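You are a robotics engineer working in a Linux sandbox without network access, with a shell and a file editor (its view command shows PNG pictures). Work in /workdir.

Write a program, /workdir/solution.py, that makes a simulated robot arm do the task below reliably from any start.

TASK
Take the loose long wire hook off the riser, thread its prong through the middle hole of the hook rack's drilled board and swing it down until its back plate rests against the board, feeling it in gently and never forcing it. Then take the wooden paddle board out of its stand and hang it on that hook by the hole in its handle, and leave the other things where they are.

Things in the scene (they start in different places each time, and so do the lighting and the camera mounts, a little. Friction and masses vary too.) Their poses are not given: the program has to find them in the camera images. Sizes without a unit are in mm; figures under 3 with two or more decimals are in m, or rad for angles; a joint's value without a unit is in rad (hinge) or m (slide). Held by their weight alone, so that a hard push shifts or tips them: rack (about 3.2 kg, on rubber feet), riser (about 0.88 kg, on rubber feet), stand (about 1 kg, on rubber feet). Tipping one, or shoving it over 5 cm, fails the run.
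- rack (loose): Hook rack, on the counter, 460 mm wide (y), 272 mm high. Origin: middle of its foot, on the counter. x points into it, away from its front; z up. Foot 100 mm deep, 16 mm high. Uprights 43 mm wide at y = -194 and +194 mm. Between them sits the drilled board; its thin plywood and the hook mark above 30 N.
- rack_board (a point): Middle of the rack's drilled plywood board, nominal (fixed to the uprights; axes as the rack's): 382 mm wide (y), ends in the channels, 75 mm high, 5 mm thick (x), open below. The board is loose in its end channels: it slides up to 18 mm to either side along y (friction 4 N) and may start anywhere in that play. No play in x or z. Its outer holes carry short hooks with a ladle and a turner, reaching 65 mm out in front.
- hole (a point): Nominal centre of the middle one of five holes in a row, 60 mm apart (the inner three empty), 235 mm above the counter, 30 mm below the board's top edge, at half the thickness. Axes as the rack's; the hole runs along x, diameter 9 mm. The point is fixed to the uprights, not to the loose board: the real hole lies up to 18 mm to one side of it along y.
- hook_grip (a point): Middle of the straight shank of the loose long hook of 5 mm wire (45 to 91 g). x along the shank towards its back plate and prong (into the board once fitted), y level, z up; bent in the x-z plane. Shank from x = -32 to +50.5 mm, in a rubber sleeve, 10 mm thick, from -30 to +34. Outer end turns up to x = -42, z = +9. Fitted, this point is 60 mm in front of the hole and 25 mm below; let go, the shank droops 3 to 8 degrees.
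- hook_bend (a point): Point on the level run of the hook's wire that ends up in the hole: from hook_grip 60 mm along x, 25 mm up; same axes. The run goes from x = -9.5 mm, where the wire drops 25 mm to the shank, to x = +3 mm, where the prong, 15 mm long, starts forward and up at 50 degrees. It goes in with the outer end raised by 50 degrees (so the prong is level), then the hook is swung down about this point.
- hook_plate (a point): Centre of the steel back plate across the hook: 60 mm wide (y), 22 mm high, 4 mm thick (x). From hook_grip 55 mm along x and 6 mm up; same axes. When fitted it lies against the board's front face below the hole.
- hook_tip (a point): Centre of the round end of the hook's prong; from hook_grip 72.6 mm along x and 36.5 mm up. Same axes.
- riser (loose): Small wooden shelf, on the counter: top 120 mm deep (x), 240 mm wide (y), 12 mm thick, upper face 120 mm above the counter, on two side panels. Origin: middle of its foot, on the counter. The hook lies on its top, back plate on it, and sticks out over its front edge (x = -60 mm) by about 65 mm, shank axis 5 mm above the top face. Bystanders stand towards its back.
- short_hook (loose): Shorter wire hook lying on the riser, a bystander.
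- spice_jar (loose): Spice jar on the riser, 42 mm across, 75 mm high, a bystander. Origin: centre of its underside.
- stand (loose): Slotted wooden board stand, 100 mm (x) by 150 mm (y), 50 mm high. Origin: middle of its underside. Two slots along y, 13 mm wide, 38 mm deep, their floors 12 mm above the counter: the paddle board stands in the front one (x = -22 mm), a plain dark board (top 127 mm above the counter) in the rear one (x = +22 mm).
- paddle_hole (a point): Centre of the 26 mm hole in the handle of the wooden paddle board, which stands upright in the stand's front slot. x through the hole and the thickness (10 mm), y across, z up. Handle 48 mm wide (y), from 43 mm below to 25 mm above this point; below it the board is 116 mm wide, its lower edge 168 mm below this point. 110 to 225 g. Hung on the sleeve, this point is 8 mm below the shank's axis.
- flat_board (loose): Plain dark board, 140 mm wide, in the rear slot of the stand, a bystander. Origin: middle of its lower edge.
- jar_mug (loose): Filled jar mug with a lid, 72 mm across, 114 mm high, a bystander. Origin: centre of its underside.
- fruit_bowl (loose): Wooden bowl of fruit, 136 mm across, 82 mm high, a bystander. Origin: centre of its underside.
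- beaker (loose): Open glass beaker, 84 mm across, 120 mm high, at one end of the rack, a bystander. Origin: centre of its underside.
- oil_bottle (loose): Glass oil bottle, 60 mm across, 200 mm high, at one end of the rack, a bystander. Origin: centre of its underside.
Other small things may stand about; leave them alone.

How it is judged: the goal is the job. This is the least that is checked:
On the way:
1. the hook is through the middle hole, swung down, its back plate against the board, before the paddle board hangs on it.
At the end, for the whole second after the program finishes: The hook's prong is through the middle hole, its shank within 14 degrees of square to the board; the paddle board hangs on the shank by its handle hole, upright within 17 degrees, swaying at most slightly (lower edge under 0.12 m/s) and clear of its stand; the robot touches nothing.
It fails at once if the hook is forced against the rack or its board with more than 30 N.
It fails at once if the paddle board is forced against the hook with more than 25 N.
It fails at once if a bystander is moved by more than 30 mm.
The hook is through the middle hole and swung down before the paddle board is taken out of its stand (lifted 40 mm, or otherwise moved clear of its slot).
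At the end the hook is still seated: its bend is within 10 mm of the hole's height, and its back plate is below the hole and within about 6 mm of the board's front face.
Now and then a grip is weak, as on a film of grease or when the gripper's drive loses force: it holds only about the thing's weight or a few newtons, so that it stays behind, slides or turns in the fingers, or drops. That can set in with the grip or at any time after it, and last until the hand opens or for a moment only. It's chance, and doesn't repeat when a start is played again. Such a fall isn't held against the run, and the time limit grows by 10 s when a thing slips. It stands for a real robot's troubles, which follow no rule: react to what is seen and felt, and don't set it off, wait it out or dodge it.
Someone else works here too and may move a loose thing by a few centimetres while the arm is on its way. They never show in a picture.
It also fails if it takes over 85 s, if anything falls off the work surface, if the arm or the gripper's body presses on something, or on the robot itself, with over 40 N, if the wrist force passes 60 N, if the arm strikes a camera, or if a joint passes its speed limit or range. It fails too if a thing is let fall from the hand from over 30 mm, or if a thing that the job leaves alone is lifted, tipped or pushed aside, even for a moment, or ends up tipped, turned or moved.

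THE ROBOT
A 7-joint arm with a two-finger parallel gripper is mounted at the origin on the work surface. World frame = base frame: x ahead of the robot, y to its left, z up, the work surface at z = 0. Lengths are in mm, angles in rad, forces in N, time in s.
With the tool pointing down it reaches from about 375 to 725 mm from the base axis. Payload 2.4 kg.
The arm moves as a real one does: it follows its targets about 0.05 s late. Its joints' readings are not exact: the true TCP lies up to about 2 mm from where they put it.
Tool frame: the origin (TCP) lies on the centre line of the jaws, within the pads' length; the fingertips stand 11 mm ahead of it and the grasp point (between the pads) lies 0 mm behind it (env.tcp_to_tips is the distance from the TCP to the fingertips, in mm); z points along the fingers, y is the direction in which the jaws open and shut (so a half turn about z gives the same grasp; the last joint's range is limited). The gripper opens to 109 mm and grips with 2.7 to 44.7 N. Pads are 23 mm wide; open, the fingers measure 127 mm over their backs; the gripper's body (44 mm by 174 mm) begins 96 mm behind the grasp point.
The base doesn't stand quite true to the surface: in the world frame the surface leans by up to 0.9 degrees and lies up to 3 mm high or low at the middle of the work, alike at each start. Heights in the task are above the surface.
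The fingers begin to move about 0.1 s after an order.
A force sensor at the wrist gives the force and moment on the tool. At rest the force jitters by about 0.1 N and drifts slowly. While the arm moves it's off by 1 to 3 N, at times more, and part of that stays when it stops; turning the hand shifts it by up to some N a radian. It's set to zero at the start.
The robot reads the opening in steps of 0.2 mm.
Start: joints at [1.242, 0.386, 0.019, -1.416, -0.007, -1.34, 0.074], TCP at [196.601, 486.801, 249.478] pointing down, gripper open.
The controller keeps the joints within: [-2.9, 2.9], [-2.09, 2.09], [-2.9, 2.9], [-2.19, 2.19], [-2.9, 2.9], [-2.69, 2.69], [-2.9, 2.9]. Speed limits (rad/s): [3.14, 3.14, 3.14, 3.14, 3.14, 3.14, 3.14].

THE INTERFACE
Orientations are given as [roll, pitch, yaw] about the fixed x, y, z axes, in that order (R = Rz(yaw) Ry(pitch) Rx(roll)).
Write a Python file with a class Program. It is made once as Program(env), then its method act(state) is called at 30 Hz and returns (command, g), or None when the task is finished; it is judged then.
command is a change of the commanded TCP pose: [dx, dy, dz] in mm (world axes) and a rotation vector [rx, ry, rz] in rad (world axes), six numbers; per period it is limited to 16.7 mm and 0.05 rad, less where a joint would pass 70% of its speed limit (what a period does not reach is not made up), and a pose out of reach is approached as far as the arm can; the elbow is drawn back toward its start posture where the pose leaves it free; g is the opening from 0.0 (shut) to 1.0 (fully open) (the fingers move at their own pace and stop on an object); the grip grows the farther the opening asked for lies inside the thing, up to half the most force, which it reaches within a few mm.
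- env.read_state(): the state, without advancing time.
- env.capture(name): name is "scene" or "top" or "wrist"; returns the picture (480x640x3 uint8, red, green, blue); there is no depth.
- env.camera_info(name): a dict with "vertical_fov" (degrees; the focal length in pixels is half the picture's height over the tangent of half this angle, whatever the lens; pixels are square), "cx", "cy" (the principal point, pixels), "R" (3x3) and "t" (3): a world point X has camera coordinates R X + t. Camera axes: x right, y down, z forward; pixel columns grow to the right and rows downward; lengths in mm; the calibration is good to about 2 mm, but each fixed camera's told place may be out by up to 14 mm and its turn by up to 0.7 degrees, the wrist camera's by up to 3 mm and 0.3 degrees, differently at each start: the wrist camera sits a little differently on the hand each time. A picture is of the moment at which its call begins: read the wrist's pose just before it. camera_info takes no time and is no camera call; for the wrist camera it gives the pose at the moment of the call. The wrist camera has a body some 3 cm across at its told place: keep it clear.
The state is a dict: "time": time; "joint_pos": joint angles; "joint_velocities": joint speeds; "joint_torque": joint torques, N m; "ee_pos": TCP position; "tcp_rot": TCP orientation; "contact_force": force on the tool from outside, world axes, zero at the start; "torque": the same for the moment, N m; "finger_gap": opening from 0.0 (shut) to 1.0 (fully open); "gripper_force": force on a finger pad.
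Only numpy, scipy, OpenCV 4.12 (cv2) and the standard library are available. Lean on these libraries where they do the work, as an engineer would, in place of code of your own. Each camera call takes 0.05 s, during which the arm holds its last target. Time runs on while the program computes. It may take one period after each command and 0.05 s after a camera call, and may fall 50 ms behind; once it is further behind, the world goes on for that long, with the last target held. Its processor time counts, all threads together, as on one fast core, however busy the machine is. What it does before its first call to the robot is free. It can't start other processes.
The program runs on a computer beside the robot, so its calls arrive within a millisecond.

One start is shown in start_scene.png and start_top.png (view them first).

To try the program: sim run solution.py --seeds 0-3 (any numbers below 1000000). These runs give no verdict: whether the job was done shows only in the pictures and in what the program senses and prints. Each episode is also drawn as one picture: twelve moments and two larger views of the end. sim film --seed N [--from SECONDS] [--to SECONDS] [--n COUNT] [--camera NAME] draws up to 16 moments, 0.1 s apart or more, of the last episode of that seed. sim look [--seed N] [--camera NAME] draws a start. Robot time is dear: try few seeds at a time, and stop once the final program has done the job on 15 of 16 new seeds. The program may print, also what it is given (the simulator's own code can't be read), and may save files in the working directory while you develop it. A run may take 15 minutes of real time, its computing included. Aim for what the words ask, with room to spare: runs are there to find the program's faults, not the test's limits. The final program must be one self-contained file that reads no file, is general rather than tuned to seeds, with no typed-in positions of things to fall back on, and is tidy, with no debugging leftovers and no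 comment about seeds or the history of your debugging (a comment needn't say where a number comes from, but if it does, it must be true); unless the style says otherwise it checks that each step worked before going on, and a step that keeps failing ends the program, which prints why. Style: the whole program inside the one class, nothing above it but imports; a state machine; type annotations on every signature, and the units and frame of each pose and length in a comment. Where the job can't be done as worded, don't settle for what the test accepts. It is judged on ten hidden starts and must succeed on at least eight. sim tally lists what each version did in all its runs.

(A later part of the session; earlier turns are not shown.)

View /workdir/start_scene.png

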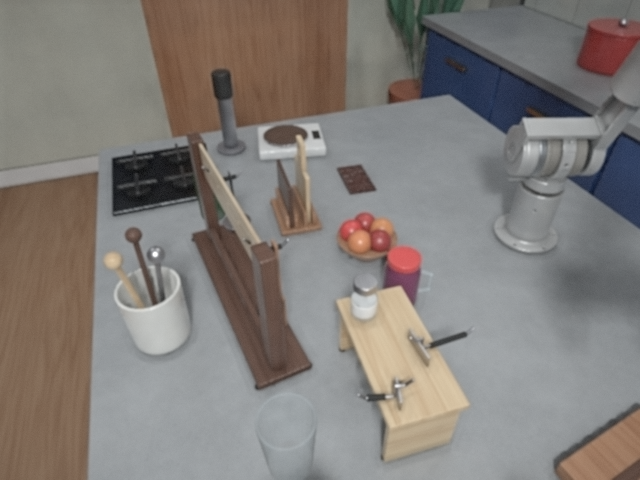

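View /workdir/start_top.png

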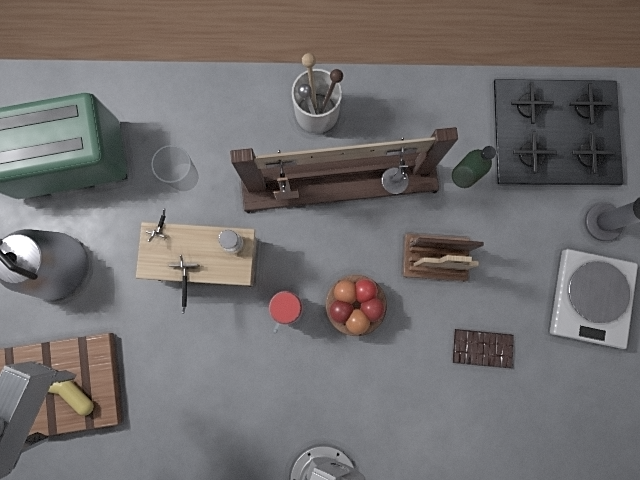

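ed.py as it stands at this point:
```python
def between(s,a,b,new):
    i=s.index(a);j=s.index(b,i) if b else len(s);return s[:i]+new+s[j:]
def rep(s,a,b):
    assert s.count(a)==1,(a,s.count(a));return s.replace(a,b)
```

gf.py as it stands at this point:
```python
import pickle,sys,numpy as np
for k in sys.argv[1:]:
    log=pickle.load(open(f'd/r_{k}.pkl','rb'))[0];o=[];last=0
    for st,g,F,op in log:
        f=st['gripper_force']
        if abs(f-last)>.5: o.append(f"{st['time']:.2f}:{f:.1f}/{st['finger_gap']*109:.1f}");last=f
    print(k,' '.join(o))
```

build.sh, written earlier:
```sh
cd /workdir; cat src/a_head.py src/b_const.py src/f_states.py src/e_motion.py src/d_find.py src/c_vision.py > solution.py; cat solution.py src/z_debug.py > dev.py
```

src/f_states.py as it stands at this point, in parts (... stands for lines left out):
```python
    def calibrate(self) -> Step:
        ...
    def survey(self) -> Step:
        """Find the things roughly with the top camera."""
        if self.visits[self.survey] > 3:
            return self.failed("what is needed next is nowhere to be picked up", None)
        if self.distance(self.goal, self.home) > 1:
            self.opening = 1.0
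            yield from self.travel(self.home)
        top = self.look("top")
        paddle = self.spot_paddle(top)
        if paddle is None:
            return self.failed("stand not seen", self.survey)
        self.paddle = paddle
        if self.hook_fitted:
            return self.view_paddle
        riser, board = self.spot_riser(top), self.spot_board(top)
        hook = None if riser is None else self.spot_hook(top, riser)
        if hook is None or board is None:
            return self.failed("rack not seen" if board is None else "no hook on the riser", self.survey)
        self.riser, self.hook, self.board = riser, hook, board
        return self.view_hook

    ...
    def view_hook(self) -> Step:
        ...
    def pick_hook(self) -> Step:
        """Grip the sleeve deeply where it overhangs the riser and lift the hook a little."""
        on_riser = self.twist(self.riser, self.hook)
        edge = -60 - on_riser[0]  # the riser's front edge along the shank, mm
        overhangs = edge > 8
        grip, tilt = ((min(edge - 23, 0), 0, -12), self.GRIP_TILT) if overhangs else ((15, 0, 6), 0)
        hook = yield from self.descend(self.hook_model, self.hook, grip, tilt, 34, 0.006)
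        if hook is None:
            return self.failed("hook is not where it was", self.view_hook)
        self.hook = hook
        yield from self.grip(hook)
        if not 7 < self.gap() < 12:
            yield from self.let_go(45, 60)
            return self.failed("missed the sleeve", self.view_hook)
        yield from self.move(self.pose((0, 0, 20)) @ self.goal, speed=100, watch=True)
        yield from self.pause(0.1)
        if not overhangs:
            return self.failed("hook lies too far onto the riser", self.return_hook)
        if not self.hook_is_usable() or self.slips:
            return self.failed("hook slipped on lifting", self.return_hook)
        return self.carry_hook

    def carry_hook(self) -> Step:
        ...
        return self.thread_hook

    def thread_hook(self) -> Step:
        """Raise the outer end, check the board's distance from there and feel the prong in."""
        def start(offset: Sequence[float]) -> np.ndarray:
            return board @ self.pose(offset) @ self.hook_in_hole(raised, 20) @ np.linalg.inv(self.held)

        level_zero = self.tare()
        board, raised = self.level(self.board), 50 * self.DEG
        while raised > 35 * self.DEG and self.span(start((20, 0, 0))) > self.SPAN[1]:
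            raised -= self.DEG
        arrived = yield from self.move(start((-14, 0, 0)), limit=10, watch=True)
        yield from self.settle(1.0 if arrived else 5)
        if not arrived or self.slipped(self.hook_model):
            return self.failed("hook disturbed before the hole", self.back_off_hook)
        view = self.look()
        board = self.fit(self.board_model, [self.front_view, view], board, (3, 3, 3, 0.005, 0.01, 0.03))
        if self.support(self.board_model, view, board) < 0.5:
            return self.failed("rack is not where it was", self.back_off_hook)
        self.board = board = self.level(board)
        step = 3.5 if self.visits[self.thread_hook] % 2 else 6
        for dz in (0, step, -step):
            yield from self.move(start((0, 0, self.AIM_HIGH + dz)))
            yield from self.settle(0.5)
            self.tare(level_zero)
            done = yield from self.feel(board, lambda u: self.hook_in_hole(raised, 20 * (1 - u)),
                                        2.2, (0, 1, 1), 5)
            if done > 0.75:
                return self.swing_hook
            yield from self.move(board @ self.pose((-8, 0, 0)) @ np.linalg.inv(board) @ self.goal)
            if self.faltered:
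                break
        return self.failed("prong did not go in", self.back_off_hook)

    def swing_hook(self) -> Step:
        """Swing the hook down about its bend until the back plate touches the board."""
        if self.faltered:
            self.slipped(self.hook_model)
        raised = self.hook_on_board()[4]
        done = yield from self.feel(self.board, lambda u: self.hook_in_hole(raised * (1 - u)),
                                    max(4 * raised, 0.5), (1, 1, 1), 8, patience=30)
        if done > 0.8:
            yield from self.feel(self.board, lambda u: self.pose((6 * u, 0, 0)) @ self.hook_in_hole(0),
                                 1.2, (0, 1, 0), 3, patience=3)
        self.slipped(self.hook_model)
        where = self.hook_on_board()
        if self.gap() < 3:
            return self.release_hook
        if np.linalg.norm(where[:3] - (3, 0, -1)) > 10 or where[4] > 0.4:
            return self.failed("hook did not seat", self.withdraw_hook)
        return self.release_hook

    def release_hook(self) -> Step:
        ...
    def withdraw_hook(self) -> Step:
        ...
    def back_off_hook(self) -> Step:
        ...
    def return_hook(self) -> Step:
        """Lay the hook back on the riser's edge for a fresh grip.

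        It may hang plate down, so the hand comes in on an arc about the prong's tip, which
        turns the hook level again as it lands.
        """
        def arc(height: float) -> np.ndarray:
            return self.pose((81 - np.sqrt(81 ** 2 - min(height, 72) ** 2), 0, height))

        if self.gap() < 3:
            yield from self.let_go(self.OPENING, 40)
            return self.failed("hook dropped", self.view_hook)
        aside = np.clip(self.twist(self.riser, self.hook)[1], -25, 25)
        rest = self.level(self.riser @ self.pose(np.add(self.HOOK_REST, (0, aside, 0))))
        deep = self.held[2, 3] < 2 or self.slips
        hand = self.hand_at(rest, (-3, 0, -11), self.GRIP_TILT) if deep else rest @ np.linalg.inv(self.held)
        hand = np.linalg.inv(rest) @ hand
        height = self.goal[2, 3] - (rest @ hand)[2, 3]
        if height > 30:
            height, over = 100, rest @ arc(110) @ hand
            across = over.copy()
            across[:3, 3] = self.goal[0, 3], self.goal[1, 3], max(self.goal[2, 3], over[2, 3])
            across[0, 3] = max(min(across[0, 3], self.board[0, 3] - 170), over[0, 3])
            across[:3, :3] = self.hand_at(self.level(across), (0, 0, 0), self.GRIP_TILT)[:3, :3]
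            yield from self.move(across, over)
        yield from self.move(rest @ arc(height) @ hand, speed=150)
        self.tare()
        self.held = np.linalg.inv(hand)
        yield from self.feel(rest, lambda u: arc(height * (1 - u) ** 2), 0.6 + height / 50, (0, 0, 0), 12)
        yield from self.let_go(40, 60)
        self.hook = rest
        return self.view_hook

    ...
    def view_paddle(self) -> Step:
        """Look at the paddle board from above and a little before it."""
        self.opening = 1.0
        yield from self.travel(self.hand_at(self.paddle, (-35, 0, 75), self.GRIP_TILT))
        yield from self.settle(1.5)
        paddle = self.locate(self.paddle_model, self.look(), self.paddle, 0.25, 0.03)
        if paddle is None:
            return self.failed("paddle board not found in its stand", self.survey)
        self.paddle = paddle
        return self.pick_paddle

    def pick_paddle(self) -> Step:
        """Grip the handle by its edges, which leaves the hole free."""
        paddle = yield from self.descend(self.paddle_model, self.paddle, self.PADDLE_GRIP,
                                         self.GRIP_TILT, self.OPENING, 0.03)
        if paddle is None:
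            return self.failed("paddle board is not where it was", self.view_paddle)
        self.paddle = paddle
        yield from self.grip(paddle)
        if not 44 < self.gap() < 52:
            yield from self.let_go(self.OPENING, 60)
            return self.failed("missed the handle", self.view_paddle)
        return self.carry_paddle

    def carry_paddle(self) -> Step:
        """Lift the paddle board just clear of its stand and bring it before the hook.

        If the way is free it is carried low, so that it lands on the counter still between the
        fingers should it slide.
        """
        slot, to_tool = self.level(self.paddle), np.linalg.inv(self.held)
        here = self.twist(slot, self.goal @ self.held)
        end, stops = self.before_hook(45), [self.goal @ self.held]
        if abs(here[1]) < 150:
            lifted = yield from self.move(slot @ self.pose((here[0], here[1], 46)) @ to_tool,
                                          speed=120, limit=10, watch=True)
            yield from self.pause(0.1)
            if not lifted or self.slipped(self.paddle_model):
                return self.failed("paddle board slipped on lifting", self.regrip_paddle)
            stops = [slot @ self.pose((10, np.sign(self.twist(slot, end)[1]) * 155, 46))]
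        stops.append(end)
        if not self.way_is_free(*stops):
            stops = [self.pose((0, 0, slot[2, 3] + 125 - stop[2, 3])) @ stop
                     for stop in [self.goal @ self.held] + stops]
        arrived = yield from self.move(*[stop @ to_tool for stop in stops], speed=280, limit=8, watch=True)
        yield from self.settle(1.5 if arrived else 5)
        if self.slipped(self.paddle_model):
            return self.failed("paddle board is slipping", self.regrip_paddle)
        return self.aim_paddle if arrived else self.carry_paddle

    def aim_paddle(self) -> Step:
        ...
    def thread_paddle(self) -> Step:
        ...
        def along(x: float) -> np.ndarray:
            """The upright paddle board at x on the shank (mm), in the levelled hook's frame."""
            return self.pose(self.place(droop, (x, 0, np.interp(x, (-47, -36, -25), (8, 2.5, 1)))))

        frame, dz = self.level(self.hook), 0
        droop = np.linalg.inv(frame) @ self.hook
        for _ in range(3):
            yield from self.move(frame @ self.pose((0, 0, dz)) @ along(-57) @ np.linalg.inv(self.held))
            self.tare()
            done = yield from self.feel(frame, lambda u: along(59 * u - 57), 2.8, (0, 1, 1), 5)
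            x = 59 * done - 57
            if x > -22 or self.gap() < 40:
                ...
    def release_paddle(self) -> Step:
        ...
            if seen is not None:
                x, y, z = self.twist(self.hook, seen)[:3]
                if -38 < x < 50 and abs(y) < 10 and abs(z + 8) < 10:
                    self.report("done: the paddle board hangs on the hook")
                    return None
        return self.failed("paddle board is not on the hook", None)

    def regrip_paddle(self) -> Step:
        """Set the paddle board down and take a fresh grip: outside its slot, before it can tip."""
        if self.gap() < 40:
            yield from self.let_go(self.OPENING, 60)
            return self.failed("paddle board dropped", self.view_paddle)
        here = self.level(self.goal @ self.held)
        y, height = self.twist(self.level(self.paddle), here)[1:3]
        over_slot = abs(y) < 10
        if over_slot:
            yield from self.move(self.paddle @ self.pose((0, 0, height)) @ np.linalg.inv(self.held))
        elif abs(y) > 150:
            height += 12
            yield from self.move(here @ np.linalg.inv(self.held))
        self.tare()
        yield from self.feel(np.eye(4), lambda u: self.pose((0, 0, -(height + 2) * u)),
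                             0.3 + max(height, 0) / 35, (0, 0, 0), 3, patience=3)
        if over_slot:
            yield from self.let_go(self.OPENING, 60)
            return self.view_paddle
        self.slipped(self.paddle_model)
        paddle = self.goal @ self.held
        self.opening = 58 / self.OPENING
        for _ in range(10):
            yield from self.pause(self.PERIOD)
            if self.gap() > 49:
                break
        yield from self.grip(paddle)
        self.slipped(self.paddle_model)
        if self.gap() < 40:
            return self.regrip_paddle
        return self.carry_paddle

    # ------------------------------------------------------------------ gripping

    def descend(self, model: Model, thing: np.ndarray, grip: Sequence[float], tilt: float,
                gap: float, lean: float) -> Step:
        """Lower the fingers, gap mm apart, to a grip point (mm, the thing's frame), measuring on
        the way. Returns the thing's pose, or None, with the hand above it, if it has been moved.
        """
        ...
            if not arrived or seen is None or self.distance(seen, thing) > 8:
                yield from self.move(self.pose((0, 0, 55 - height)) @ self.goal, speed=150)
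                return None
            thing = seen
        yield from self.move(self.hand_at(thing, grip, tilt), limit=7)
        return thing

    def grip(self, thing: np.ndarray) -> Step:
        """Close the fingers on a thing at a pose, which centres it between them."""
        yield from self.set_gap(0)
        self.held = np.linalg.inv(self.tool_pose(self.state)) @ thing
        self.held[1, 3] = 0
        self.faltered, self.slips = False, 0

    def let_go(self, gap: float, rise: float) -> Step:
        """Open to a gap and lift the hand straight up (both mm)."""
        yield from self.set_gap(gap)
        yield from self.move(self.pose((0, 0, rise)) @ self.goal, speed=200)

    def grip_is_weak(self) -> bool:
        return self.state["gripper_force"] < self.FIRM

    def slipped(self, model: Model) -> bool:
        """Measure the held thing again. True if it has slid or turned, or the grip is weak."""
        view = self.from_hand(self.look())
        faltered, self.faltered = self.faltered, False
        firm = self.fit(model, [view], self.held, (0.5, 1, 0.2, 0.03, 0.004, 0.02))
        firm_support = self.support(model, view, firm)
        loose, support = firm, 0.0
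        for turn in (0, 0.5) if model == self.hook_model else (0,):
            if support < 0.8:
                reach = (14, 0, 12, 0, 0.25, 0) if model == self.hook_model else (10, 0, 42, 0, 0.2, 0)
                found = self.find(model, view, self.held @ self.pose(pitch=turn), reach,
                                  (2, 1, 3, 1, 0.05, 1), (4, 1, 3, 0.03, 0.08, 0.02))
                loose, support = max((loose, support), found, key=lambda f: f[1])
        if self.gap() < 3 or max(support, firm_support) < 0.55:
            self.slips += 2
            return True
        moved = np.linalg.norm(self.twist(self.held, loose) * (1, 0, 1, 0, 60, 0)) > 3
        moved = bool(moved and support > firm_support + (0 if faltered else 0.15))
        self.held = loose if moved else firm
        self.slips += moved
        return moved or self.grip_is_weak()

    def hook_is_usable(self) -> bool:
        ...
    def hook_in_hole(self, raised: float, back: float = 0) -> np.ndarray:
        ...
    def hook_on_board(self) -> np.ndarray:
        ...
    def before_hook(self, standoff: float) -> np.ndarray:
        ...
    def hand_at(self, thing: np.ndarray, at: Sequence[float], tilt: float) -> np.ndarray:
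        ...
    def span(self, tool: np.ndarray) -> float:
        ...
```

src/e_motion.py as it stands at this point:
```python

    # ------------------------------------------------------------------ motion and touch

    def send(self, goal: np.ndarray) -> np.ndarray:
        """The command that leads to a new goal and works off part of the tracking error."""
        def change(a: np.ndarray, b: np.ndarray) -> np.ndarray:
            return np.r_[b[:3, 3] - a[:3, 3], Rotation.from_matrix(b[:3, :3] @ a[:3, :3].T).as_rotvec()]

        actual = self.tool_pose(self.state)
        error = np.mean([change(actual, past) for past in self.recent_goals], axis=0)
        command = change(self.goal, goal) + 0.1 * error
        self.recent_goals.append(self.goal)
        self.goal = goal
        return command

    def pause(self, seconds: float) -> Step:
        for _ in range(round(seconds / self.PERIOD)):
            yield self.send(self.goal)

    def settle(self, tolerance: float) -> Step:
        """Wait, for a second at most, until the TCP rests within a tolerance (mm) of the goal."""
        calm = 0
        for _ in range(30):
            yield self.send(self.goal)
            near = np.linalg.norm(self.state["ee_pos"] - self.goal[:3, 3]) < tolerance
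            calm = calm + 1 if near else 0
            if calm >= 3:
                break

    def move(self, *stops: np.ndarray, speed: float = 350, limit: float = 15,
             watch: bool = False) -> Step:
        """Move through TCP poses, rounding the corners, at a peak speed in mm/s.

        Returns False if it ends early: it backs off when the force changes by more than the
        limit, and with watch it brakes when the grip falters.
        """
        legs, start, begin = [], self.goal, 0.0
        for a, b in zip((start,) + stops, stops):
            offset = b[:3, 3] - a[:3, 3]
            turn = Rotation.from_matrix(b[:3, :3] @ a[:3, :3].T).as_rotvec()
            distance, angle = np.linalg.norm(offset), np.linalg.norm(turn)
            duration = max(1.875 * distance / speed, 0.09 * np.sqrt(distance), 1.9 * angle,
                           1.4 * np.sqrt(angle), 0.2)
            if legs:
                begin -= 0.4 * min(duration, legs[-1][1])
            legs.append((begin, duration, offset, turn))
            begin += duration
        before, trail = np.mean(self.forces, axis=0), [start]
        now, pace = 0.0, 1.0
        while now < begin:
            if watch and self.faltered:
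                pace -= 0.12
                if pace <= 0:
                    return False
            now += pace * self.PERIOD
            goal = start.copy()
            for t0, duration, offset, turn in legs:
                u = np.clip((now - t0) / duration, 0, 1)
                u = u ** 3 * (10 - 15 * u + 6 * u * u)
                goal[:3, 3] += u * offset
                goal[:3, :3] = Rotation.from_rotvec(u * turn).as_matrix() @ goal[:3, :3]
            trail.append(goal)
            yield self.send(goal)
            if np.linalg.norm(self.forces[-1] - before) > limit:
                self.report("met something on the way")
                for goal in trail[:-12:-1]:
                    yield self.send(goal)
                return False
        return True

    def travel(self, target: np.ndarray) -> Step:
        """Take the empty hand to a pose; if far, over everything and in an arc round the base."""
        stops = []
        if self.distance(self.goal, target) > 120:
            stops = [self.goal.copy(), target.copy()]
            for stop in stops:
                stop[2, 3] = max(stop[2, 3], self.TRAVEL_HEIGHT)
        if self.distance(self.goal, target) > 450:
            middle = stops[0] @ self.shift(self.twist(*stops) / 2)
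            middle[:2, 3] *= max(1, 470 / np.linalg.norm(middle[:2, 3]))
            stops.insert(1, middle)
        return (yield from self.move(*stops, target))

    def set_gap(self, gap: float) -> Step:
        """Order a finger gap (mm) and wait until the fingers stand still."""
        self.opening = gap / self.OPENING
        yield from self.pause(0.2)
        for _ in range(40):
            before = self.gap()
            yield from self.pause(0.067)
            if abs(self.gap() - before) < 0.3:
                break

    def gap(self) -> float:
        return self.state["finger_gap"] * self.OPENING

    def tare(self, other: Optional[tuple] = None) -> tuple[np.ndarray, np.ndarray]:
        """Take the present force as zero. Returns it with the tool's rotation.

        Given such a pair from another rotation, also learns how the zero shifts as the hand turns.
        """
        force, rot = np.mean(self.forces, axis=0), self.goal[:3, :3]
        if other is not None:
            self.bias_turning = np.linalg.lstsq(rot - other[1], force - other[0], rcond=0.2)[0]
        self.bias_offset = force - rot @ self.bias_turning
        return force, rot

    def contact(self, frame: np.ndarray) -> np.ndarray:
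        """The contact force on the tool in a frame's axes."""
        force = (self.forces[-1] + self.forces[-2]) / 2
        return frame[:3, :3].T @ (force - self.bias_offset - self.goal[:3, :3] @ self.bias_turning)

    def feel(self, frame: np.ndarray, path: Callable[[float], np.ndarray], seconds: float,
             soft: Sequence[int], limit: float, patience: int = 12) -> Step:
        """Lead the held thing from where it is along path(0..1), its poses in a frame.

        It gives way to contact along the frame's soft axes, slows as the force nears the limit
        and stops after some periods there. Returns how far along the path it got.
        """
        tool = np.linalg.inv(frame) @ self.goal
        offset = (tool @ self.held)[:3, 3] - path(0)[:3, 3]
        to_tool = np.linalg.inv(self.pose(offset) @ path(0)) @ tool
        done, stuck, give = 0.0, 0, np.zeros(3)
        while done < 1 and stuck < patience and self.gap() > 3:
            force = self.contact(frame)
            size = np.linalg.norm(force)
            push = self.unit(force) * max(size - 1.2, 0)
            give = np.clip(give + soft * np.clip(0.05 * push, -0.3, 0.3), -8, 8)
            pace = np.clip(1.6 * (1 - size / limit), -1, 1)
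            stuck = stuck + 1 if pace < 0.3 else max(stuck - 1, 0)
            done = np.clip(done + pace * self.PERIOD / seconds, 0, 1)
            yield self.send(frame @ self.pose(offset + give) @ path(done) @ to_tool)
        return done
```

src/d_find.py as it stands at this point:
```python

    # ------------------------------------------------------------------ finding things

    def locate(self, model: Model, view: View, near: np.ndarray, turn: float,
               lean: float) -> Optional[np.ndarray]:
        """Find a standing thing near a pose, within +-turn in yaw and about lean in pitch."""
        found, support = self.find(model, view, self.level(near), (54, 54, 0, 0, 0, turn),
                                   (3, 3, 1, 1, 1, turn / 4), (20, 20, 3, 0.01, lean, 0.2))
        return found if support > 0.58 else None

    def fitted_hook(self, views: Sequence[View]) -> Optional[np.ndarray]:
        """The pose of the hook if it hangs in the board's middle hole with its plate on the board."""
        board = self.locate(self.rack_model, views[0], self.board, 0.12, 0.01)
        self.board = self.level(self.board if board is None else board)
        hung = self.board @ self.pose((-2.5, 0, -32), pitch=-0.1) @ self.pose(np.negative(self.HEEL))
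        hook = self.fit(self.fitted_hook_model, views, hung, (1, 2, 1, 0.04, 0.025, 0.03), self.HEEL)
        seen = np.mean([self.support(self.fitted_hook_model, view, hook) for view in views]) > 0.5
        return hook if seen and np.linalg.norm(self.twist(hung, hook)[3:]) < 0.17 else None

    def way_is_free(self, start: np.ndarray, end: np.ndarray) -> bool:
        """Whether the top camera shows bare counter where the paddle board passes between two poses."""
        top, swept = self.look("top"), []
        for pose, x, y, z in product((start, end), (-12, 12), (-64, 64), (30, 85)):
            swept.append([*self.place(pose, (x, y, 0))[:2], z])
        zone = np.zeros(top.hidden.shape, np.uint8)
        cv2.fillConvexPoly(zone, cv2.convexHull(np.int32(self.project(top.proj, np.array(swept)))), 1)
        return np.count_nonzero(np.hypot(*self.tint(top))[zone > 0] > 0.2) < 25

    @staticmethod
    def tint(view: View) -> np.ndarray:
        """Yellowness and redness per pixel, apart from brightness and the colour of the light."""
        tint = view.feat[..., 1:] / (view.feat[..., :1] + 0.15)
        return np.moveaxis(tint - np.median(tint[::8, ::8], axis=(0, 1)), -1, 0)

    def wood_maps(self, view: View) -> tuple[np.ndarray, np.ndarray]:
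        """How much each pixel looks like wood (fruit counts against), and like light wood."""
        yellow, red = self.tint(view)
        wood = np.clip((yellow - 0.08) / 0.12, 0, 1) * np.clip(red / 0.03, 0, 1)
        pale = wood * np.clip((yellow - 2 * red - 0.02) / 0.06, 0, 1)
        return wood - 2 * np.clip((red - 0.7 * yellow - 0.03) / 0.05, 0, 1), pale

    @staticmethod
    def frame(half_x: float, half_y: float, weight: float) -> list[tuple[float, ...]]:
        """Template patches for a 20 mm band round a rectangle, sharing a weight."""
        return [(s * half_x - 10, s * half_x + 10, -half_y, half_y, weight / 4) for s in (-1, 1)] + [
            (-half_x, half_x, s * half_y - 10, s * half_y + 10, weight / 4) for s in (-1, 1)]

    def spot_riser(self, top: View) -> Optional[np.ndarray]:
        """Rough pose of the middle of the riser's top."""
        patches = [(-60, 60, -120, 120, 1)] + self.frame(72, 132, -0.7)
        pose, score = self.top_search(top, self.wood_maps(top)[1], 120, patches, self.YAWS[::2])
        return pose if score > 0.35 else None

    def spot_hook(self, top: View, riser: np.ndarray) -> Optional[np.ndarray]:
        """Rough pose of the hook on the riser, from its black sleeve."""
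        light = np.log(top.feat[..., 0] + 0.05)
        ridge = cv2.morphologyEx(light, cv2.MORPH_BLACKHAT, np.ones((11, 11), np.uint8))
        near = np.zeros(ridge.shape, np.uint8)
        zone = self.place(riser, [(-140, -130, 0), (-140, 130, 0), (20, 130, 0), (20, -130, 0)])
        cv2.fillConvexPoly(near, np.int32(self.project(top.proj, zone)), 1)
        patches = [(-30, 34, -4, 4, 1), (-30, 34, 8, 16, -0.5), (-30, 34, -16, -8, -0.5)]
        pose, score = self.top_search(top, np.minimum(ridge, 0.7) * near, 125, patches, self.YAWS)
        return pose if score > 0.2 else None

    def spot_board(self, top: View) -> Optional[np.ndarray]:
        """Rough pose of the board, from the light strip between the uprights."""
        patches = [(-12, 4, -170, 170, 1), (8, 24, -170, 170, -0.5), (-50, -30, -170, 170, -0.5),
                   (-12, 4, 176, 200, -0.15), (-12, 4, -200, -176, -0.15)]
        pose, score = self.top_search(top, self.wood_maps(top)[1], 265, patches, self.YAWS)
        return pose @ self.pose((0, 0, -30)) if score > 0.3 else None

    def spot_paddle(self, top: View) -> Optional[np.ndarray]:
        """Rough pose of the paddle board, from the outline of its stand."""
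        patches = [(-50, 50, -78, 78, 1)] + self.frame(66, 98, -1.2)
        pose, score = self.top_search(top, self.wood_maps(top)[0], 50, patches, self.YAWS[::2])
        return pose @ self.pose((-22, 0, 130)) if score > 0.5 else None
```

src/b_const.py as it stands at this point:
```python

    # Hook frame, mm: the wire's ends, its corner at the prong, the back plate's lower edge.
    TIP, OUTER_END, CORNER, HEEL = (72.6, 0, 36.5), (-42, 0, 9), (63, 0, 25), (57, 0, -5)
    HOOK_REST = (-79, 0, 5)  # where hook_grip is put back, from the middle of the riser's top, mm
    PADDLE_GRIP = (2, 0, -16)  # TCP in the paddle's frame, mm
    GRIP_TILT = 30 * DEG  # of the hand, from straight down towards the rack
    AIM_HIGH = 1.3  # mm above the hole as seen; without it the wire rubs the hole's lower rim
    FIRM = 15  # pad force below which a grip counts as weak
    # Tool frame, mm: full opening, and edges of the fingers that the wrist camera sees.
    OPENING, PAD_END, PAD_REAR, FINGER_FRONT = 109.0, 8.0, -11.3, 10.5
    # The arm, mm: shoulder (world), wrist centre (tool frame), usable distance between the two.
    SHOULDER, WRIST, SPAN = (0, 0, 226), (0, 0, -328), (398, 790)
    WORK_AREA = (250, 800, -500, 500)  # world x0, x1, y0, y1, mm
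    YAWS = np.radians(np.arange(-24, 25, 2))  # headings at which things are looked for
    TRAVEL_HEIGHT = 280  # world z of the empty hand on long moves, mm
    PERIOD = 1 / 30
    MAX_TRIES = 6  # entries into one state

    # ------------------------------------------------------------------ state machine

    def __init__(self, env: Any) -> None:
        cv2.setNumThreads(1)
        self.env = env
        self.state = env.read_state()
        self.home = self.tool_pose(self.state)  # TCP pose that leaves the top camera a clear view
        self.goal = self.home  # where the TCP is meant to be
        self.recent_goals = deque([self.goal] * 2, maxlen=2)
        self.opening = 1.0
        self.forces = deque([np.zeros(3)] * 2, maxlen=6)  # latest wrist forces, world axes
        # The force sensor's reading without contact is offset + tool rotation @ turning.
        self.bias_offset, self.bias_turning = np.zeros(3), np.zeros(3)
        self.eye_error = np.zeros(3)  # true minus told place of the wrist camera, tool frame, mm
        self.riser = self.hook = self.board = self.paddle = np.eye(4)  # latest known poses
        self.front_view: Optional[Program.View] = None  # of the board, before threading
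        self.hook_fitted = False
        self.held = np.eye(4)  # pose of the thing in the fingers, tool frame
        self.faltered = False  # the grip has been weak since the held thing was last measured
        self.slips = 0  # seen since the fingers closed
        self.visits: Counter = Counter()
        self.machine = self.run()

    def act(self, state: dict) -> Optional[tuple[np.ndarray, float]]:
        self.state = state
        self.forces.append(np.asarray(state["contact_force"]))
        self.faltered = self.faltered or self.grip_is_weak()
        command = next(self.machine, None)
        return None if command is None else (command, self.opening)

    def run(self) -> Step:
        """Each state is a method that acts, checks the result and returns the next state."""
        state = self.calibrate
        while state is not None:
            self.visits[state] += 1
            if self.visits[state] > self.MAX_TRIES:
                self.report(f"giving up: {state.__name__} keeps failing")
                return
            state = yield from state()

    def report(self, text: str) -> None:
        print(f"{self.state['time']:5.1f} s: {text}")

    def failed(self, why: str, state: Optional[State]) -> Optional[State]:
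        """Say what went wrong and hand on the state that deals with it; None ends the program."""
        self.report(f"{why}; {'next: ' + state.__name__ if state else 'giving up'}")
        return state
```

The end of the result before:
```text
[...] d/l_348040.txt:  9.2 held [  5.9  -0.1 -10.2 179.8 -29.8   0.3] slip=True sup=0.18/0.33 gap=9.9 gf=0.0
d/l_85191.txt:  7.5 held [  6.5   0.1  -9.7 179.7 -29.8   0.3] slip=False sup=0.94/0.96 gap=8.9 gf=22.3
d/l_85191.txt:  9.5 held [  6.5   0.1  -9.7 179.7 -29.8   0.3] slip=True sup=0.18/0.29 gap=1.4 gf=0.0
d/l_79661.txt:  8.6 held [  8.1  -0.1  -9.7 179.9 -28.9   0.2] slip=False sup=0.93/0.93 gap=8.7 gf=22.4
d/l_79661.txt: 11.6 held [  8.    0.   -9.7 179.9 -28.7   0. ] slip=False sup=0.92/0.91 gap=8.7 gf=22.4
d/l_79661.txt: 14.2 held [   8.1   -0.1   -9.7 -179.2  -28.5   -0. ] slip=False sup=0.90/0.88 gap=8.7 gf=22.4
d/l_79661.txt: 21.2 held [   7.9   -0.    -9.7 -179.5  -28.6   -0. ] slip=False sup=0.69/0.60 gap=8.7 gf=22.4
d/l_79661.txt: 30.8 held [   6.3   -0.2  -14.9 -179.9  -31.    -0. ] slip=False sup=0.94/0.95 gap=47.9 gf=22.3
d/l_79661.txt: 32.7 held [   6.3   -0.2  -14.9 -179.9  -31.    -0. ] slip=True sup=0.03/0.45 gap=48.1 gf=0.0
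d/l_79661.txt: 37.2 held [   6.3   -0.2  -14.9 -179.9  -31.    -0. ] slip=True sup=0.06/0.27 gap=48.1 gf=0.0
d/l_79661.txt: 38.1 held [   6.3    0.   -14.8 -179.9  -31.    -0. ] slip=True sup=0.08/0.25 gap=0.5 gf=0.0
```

```bash
cd /workdir; ls pics | tail -4; python3 -c "
import cv2,numpy as np,glob,os
F=sorted(glob.glob('pics/film_*'),key=os.path.getmtime)[-3:]
cv2.imwrite('m.png',np.vstack([cv2.imread(f)[675:] for f in sorted(F)]))"; grep -v held d/l_348040.txt | tail; tail -22 d/l_79661.txt
```

View /workdir/m.png

```text
look_5.png
look_6.png
look_7.png
look_8.png
  6.0 hook_model [391.6 280.3 124.3   0.3  -0.1  -0.7] sup=0.83
  9.2 ** hook is slipping; next: return_hook
 21.8 feel done=1.00 give=[0. 0. 0.] peak=1.4 F=[0.31 0.32 0.31] frame=[395.7 280.3 122.6   0.6]
 23.7 hook_model None sup=0.32
 23.7 ** hook not found on the riser; next: survey
 30.9 hook_model None sup=0.36
 30.9 ** hook not found on the riser; next: survey
 38.1 hook_model None sup=0.35
 38.1 ** hook not found on the riser; next: survey
 38.1 ** what is needed next is nowhere to be picked up; giving up
 32.7 held [   6.3   -0.2  -14.9 -179.9  -31.    -0. ] slip=True sup=0.03/0.45 gap=48.1 gf=0.0
 32.7 ** paddle board is slipping; next: regrip_paddle
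 37.2 feel done=1.00 give=[0. 0. 0.] peak=0.7 F=[ 0.19  0.21 -0.13] frame=[0. 0. 0. 0.]
 37.2 held [   6.3   -0.2  -14.9 -179.9  -31.    -0. ] slip=True sup=0.06/0.27 gap=48.1 gf=0.0
 38.1 held [   6.3    0.   -14.8 -179.9  -31.    -0. ] slip=True sup=0.08/0.25 gap=0.5 gf=0.0
 39.9 ** paddle board dropped; next: view_paddle
 42.0 paddle_model [424.2 246.5 175.9  -0.    1.3  -0.8] sup=0.62
 42.8 paddle_model [427.8 265.6 176.3  -0.1  -2.3   2.6] sup=0.59
 43.1 ** paddle board is not where it was; next: view_paddle
 43.9 paddle_model [425.1 236.7 173.7  -0.    0.5  -1.8] sup=0.65
 44.7 paddle_model None sup=0.54
 45.0 ** paddle board is not where it was; next: view_paddle
 45.8 paddle_model [426.4 267.9 173.   -0.4   0.2  -1.4] sup=0.64
 46.7 paddle_model None sup=0.52
 47.0 ** paddle board is not where it was; next: view_paddle
 47.8 paddle_model [426.5 246.2 169.5  -0.    0.5  -1.9] sup=0.68
 48.7 paddle_model [431.7 265.6 172.7  -0.3   0.3   1.1] sup=0.60
 48.9 ** paddle board is not where it was; next: view_paddle
 49.7 paddle_model [427.  236.5 166.6  -0.    0.8  -1.8] sup=0.64
 50.6 paddle_model None sup=0.48
 50.8 ** paddle board is not where it was; next: view_paddle
 50.8 ** giving up: view_paddle keeps failing
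```

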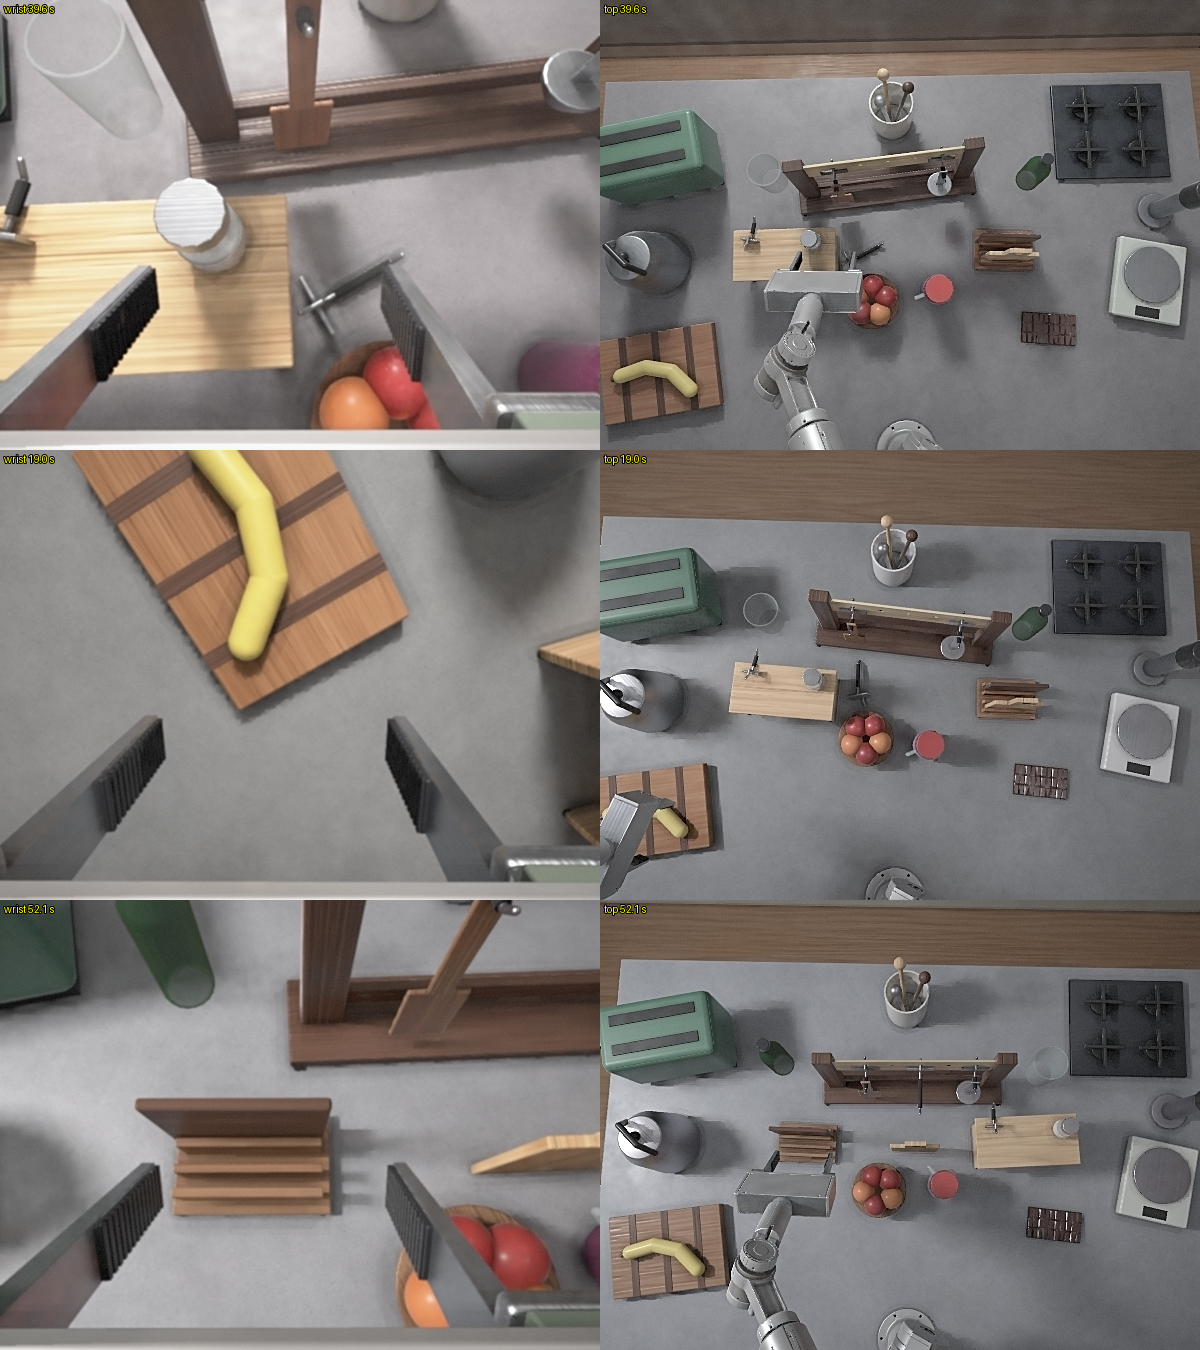

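```bash
cd /workdir; python3 - <<'E'
from ed import *
s=open('src/f_states.py').read()
s=between(s,"        if self.gap() < 3:\n            yield from self.let_go(self.OPENING, 40)","        self.tare()\n        self.held = np.linalg.inv(hand)",'''        if not self.holding():
            yield from self.let_go(self.OPENING, 40)
            return self.failed("hook dropped", self.view_hook)
        aside = np.clip(self.twist(self.riser, self.hook)[1], -25, 25)
        rest = self.level(self.riser @ self.pose(np.add(self.HOOK_REST, (0, aside, 0))))
        hand = np.linalg.inv(self.held)  # in the frame of the hook at rest
        if self.slips or self.held[2, 3] < 2:
            hand = np.linalg.inv(rest) @ self.hand_at(rest, (-3, 0, -11), self.GRIP_TILT)
        _, away, height = self.twist(rest, self.goal)[:3] - hand[:3, 3]
        stops, height = [], 105 if height > 30 else height
        if abs(away) > 120:
            stops = [self.hand_at(rest, (15, 0.6 * away, height - 5), self.GRIP_TILT)]
        yield from self.move(*stops, rest @ arc(height) @ hand)
''')
s=rep(s,"        if self.gap() < 3:\n            return self.release_hook","        if not self.holding():\n            return self.release_hook")
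s=rep(s,"if self.gap() < 3 or max(","if not self.holding() or max(")
s=rep(s,"if x > -22 or self.gap() < 40:","if x > -22 or not self.holding():")
s=rep(s,"        self.faltered, self.slips = False, 0\n","        self.width, self.faltered, self.slips = width, False, 0\n        return abs(self.gap() - width) < 3\n")
s=rep(s,'''    def grip(self, thing: np.ndarray) -> Step:
        """Close the fingers on a thing at a pose, which centres it between them."""''','''    def grip(self, thing: np.ndarray, width: float) -> Step:
        """Close the fingers on a thing at a pose, centring it. True if it is as wide as it should be."""''')
s=rep(s,"        yield from self.grip(hook)\n        if not 7 < self.gap() < 12:","        if not (yield from self.grip(hook, 10)):")
s=rep(s,"        yield from self.grip(paddle)\n        if not 44 < self.gap() < 52:","        if not (yield from self.grip(paddle, 48)):")
s=rep(s,"    def grip_is_weak(","    def holding(self) -> bool:\n        return self.gap() > self.width - 7\n\n    def grip_is_weak(")
s=rep(s,"        self.paddle = paddle\n        if self.hook_fitted:","        self.slot = self.paddle = paddle\n        if self.hook_fitted:")
s=rep(s,"""self.paddle, 0.25, 0.03)
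        if paddle is None:
            return self.failed("paddle board not found in its stand", self.survey)""","""self.paddle, 0.25, 0.03, 0.72)
        if paddle is None:
            return self.failed("paddle board not found standing", self.survey)""")
s=rep(s,"""        self.paddle = paddle
        if not (yield from self.grip(paddle, 48)):""","""        self.paddle = paddle
        if abs(self.twist(self.slot, paddle)[1]) < 100:
            self.slot = self.level(paddle)
        if not (yield from self.grip(paddle, 48)):""")
s=between(s,"        slot, to_tool = self.level(self.paddle)","        arrived = yield from self.move(*[stop @ to_tool",'''        here, end = self.level(self.goal @ self.held), self.before_hook(45)
        at_stand = abs(self.twist(self.slot, here)[1]) < 150
        here[2, 3] = max(here[2, 3], self.slot[2, 3] + 46 if at_stand else end[2, 3])
        lifted = yield from self.move(here @ np.linalg.inv(self.held), speed=120, limit=10, watch=True)
        yield from self.pause(0.1)
        if not lifted or self.slipped(self.paddle_model):
            return self.failed("paddle board slipped on lifting", self.regrip_paddle)
        out = self.slot @ self.pose((20, np.sign(self.twist(self.slot, end)[1]) * 155, 46))
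        start, top = out if at_stand else here, self.look("top")
        ends = [end for end in (end, self.before_hook(25)) if self.way_is_free(top, start, end)]
        if ends:
            stops = [start, ends[0]]
        else:
            stops = [self.pose((0, 0, self.slot[2, 3] + 125 - stop[2, 3])) @ stop for stop in (here, end)]
        to_tool = np.linalg.inv(self.held)
''')
s=between(s,"    def regrip_paddle","    # ------------------------------------------------------------------ gripping",'''    def regrip_paddle(self) -> Step:
        """Set the paddle board down for a fresh grip; outside its slot, grip before it can tip."""
        here = self.level(self.goal @ self.held)
        x, y, height = self.twist(self.slot, here)[:3]
        in_slot = abs(x) < 8 and abs(y) < 10
        height += 12 if abs(y) > 130 else 0  # the slot's floor is 12 mm above the counter
        if self.holding():
            if in_slot or abs(y) > 130:
                upright = self.pose((0, 0, height)) @ self.slot if in_slot else here
                yield from self.move(upright @ np.linalg.inv(self.held))
            self.tare()
            yield from self.feel(np.eye(4), lambda u: self.pose((0, 0, -(height + 2) * u)),
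                                 0.3 + max(height, 0) / 35, (0, 0, 0), 3, patience=3)
        if self.holding() and not in_slot:
            self.slipped(self.paddle_model)
            self.opening = 58 / self.OPENING
            for _ in range(10):
                yield from self.pause(self.PERIOD)
                if self.gap() > 49:
                    break
            if (yield from self.grip(self.goal @ self.held, 48)):
                self.slipped(self.paddle_model)
                return self.carry_paddle
        yield from self.let_go(self.OPENING, 60)
        self.paddle = self.pose((0, 0, -height)) @ here
        return self.view_paddle

''')
open('src/f_states.py','w').write(s)
s=open('src/e_motion.py').read()
s=rep(s,"and self.gap() > 3:","and self.holding():")
open('src/e_motion.py','w').write(s)
s=open('src/d_find.py').read()
s=rep(s,"""               lean: float) -> Optional""","""               lean: float, least: float = 0.58) -> Optional""")
s=rep(s,"support > 0.58","support > least")
s=rep(s,'''within +-turn in yaw and about lean in pitch."""''','''within +-turn in yaw and about lean in pitch.

        None if less than the least share of its outline is seen.
        """''')
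s=rep(s,"way_is_free(self, start","way_is_free(self, top: View, start")
s=rep(s,'top, swept = self.look("top"), []','swept = []')
s=rep(s,"(-12, 12), (-64, 64), (30, 85)","(-11, 11), (-64, 64), (40, 85)")
s=rep(s,"score > 0.2 ","score > 0.28 ")
open('src/d_find.py','w').write(s)
s=open('src/b_const.py').read()
s=rep(s,"        self.front_view:","        self.slot = np.eye(4)  # pose of the paddle board when it stands in its slot\n        self.front_view:")
s=rep(s,"        self.faltered = False  #","        self.width = 0.0  # of the thing in the fingers, mm\n        self.faltered = False  #")
open('src/b_const.py','w').write(s)
E
sh build.sh; echo "{348040:('h',2.0,99,9.5),85191:('h',2.0,0.3,9.75),79661:('p',2.0,99,48.0)}" > inj.txt; sim run dev.py --seeds 1-3 | grep -v drawn; python3 gf.py 348040 85191 79661; grep -e held -e free d/l_{348040,85191,79661}.txt
```

```text
seed 1: ran (54.26 s, 1.21 s of it while the program computed)
  peaks (forces smoothed over 0.04 s; joint_speed as a share of its limit): {'wrist_N': 4.83, 'joint_speed': 0.47}
  printed:
    key 348040 ('h', 2.0, 99, 9.5)
      9.3 s: hook is slipping; next: return_hook
     34.3 s: hook fitted
     52.8 s: done: the paddle board hangs on the hook
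    feel 1.00/4.2N/(-0.0,0.0) 1.00/0.8N/(-0.0,-0.0) 1.00/2.9N/(0.0,0.3) 0.23/2.9N/(-0.0,0.0) 1.00/0.6N/(0.0,0.0) 0.52/2.8N/(0.0,0.0) weak at [8.9]
seed 2: ran (31.43 s, 1.63 s of it while the program computed)
  peaks (forces smoothed over 0.04 s; joint_speed as a share of its limit): {'wrist_N': 14.76, 'joint_speed': 0.35}
  printed:
    key 85191 ('h', 2.0, 0.3, 9.75)
      9.3 s: hook is slipping; next: return_hook
     13.9 s: hook not found on the riser; next: survey
     21.9 s: hook not found on the riser; next: survey
     30.0 s: hook not found on the riser; next: survey
     30.0 s: what is needed next is nowhere to be picked up; giving up
    feel 0.15/15.6N/(-0.0,0.0) weak at [9.0]
seed 3: ran (50.4 s, 0.82 s of it while the program computed)
  peaks (forces smoothed over 0.04 s; joint_speed as a share of its limit): {'wrist_N': 5.6, 'joint_speed': 0.46}; upsets: ['rack was moved 25 mm at 10.2 s']
  printed:
    key 79661 ('p', 2.0, 99, 48.0)
     24.1 s: hook fitted
     32.4 s: paddle board is slipping; next: regrip_paddle
     49.0 s: done: the paddle board hangs on the hook
    feel 1.00/0.6N/(0.0,0.0) 1.00/2.1N/(-0.0,0.2) 0.04/3.6N/(-0.0,0.0) 1.00/1.2N/(0.0,0.0) 1.00/0.6N/(-0.0,-0.0) 0.48/2.9N/(-0.0,-0.0) weak at [32.0]
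3 run
348040 6.74:22.4/8.9 8.89:7.0/9.4 8.93:4.9/9.4 8.96:4.0/9.6 9.03:5.4/9.6 9.06:6.8/9.6 9.22:6.3/9.6 11.85:5.5/9.6 11.88:4.4/9.6 11.95:3.8/9.6 12.22:3.3/9.6 13.65:0.0/11.2 18.59:22.4/8.9 30.97:0.0/10.5 39.77:22.3/47.9 50.59:0.0/49.5
85191 6.82:22.4/8.9 8.97:4.2/9.4 9.00:2.3/9.6 9.03:1.6/9.6 9.10:2.3/9.9 9.13:1.7/9.9 9.23:2.3/9.9 9.27:22.4/9.2 12.03:0.0/10.8 12.37:1.0/39.7 12.40:0.0/39.9
79661 7.90:22.4/8.7 21.13:0.0/10.5 29.52:22.4/47.9 31.98:10.5/47.9 32.02:3.2/48.1 32.05:2.3/48.1 32.57:1.1/48.1 32.60:1.7/48.1 36.87:2.4/48.1 37.05:0.0/49.7 37.28:22.3/47.9 46.82:0.0/49.5
d/l_348040.txt:  7.3 held [  5.8  -0.1 -10.2 179.8 -29.8   0.3] slip=False sup=0.97/0.98 gap=8.9 gf=22.3
d/l_348040.txt:  9.3 held [  -8.1    0.3   -3.4 -179.4  -72.7   -0.7] slip=True sup=0.73/0.73 gap=9.6 gf=6.2
d/l_348040.txt: 19.2 held [  6.   -0.1  -9.8 179.8 -29.    0.4] slip=False sup=0.97/0.95 gap=8.9 gf=22.3
d/l_348040.txt: 21.6 held [  6.2  -0.2  -9.7 179.3 -29.    0.6] slip=False sup=0.86/0.88 gap=8.9 gf=22.3
d/l_348040.txt: 23.9 held [  6.4   0.6  -9.6 179.5 -28.9  -0.1] slip=False sup=0.87/0.88 gap=8.9 gf=22.3
d/l_348040.txt: 30.7 held [  6.   -0.3  -9.7 179.2 -28.7   0.4] slip=False sup=0.74/0.75 gap=8.9 gf=22.4
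d/l_348040.txt: 40.7 held [   5.8   -0.1  -14.6 -178.7  -30.7   -0.4] slip=False sup=0.96/0.96 gap=47.9 gf=22.3
d/l_348040.txt: 40.7 free False
d/l_348040.txt: 40.7 free False
d/l_348040.txt: 43.8 held [   5.8   -0.   -14.4 -179.   -30.7   -0.3] slip=False sup=0.96/0.97 gap=47.9 gf=22.3
d/l_348040.txt: 45.9 held [   5.7   -0.2  -14.4 -178.4  -30.7   -0.4] slip=False sup=0.94/0.95 gap=47.9 gf=22.3
d/l_348040.txt: 46.3 held [   5.7   -0.2  -14.4 -178.4  -30.7   -0.5] slip=False sup=0.94/0.94 gap=47.9 gf=22.3
d/l_85191.txt:  7.4 held [   6.7   -0.    -9.8 -179.8  -29.8    0.2] slip=False sup=0.95/0.95 gap=8.9 gf=22.3
d/l_85191.txt:  9.3 held [   6.7   -0.    -9.8 -179.8  -29.8    0.2] slip=True sup=0.32/0.43 gap=8.9 gf=22.3
d/l_79661.txt:  8.5 held [   8.2    0.2   -9.4 -178.8  -28.5   -0.6] slip=False sup=0.95/0.96 gap=8.7 gf=22.4
d/l_79661.txt: 11.5 held [   8.2    0.1   -9.4 -179.5  -28.4   -0.2] slip=False sup=0.92/0.92 gap=8.7 gf=22.4
d/l_79661.txt: 14.1 held [   8.3   -0.1   -9.3 -179.2  -28.2   -0.1] slip=False sup=0.88/0.85 gap=8.7 gf=22.4
d/l_79661.txt: 20.9 held [  8.    0.1  -9.3 179.9 -28.4   0. ] slip=False sup=0.60/0.60 gap=8.7 gf=22.4
d/l_79661.txt: 30.4 held [   6.3   -0.3  -14.9 -179.6  -31.    -0.2] slip=False sup=0.95/0.94 gap=47.9 gf=22.3
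d/l_79661.txt: 30.4 free False
d/l_79661.txt: 30.4 free False
d/l_79661.txt: 32.4 held [   6.4   -0.3  -15.  -179.9  -30.9   -0.1] slip=True sup=0.93/0.93 gap=48.1 gf=2.0
d/l_79661.txt: 36.9 held [   5.5   -0.5  -15.9 -178.8  -34.5   -0.1] slip=True sup=0.92/0.92 gap=48.1 gf=2.4
d/l_79661.txt: 37.4 held [  10.4   -0.2  -15.5 -179.8  -31.6    0.3] slip=True sup=0.92/0.92 gap=47.9 gf=22.3
d/l_79661.txt: 38.1 held [ 10.3  -0.1 -15.5 180.  -31.7   0.6] slip=False sup=0.91/0.94 gap=47.9 gf=22.3
d/l_79661.txt: 38.1 free False
d/l_79661.txt: 38.1 free False
d/l_79661.txt: 40.2 held [  10.3   -0.1  -15.4 -180.   -31.9    0.6] slip=False sup=0.91/0.94 gap=47.9 gf=22.3
d/l_79661.txt: 42.1 held [  10.2   -0.2  -15.3 -179.9  -32.     0.6] slip=False sup=0.93/0.95 gap=47.9 gf=22.3
d/l_79661.txt: 42.6 held [  10.1   -0.2  -15.3 -179.9  -32.2    0.6] slip=False sup=0.94/0.94 gap=47.9 gf=22.3
```

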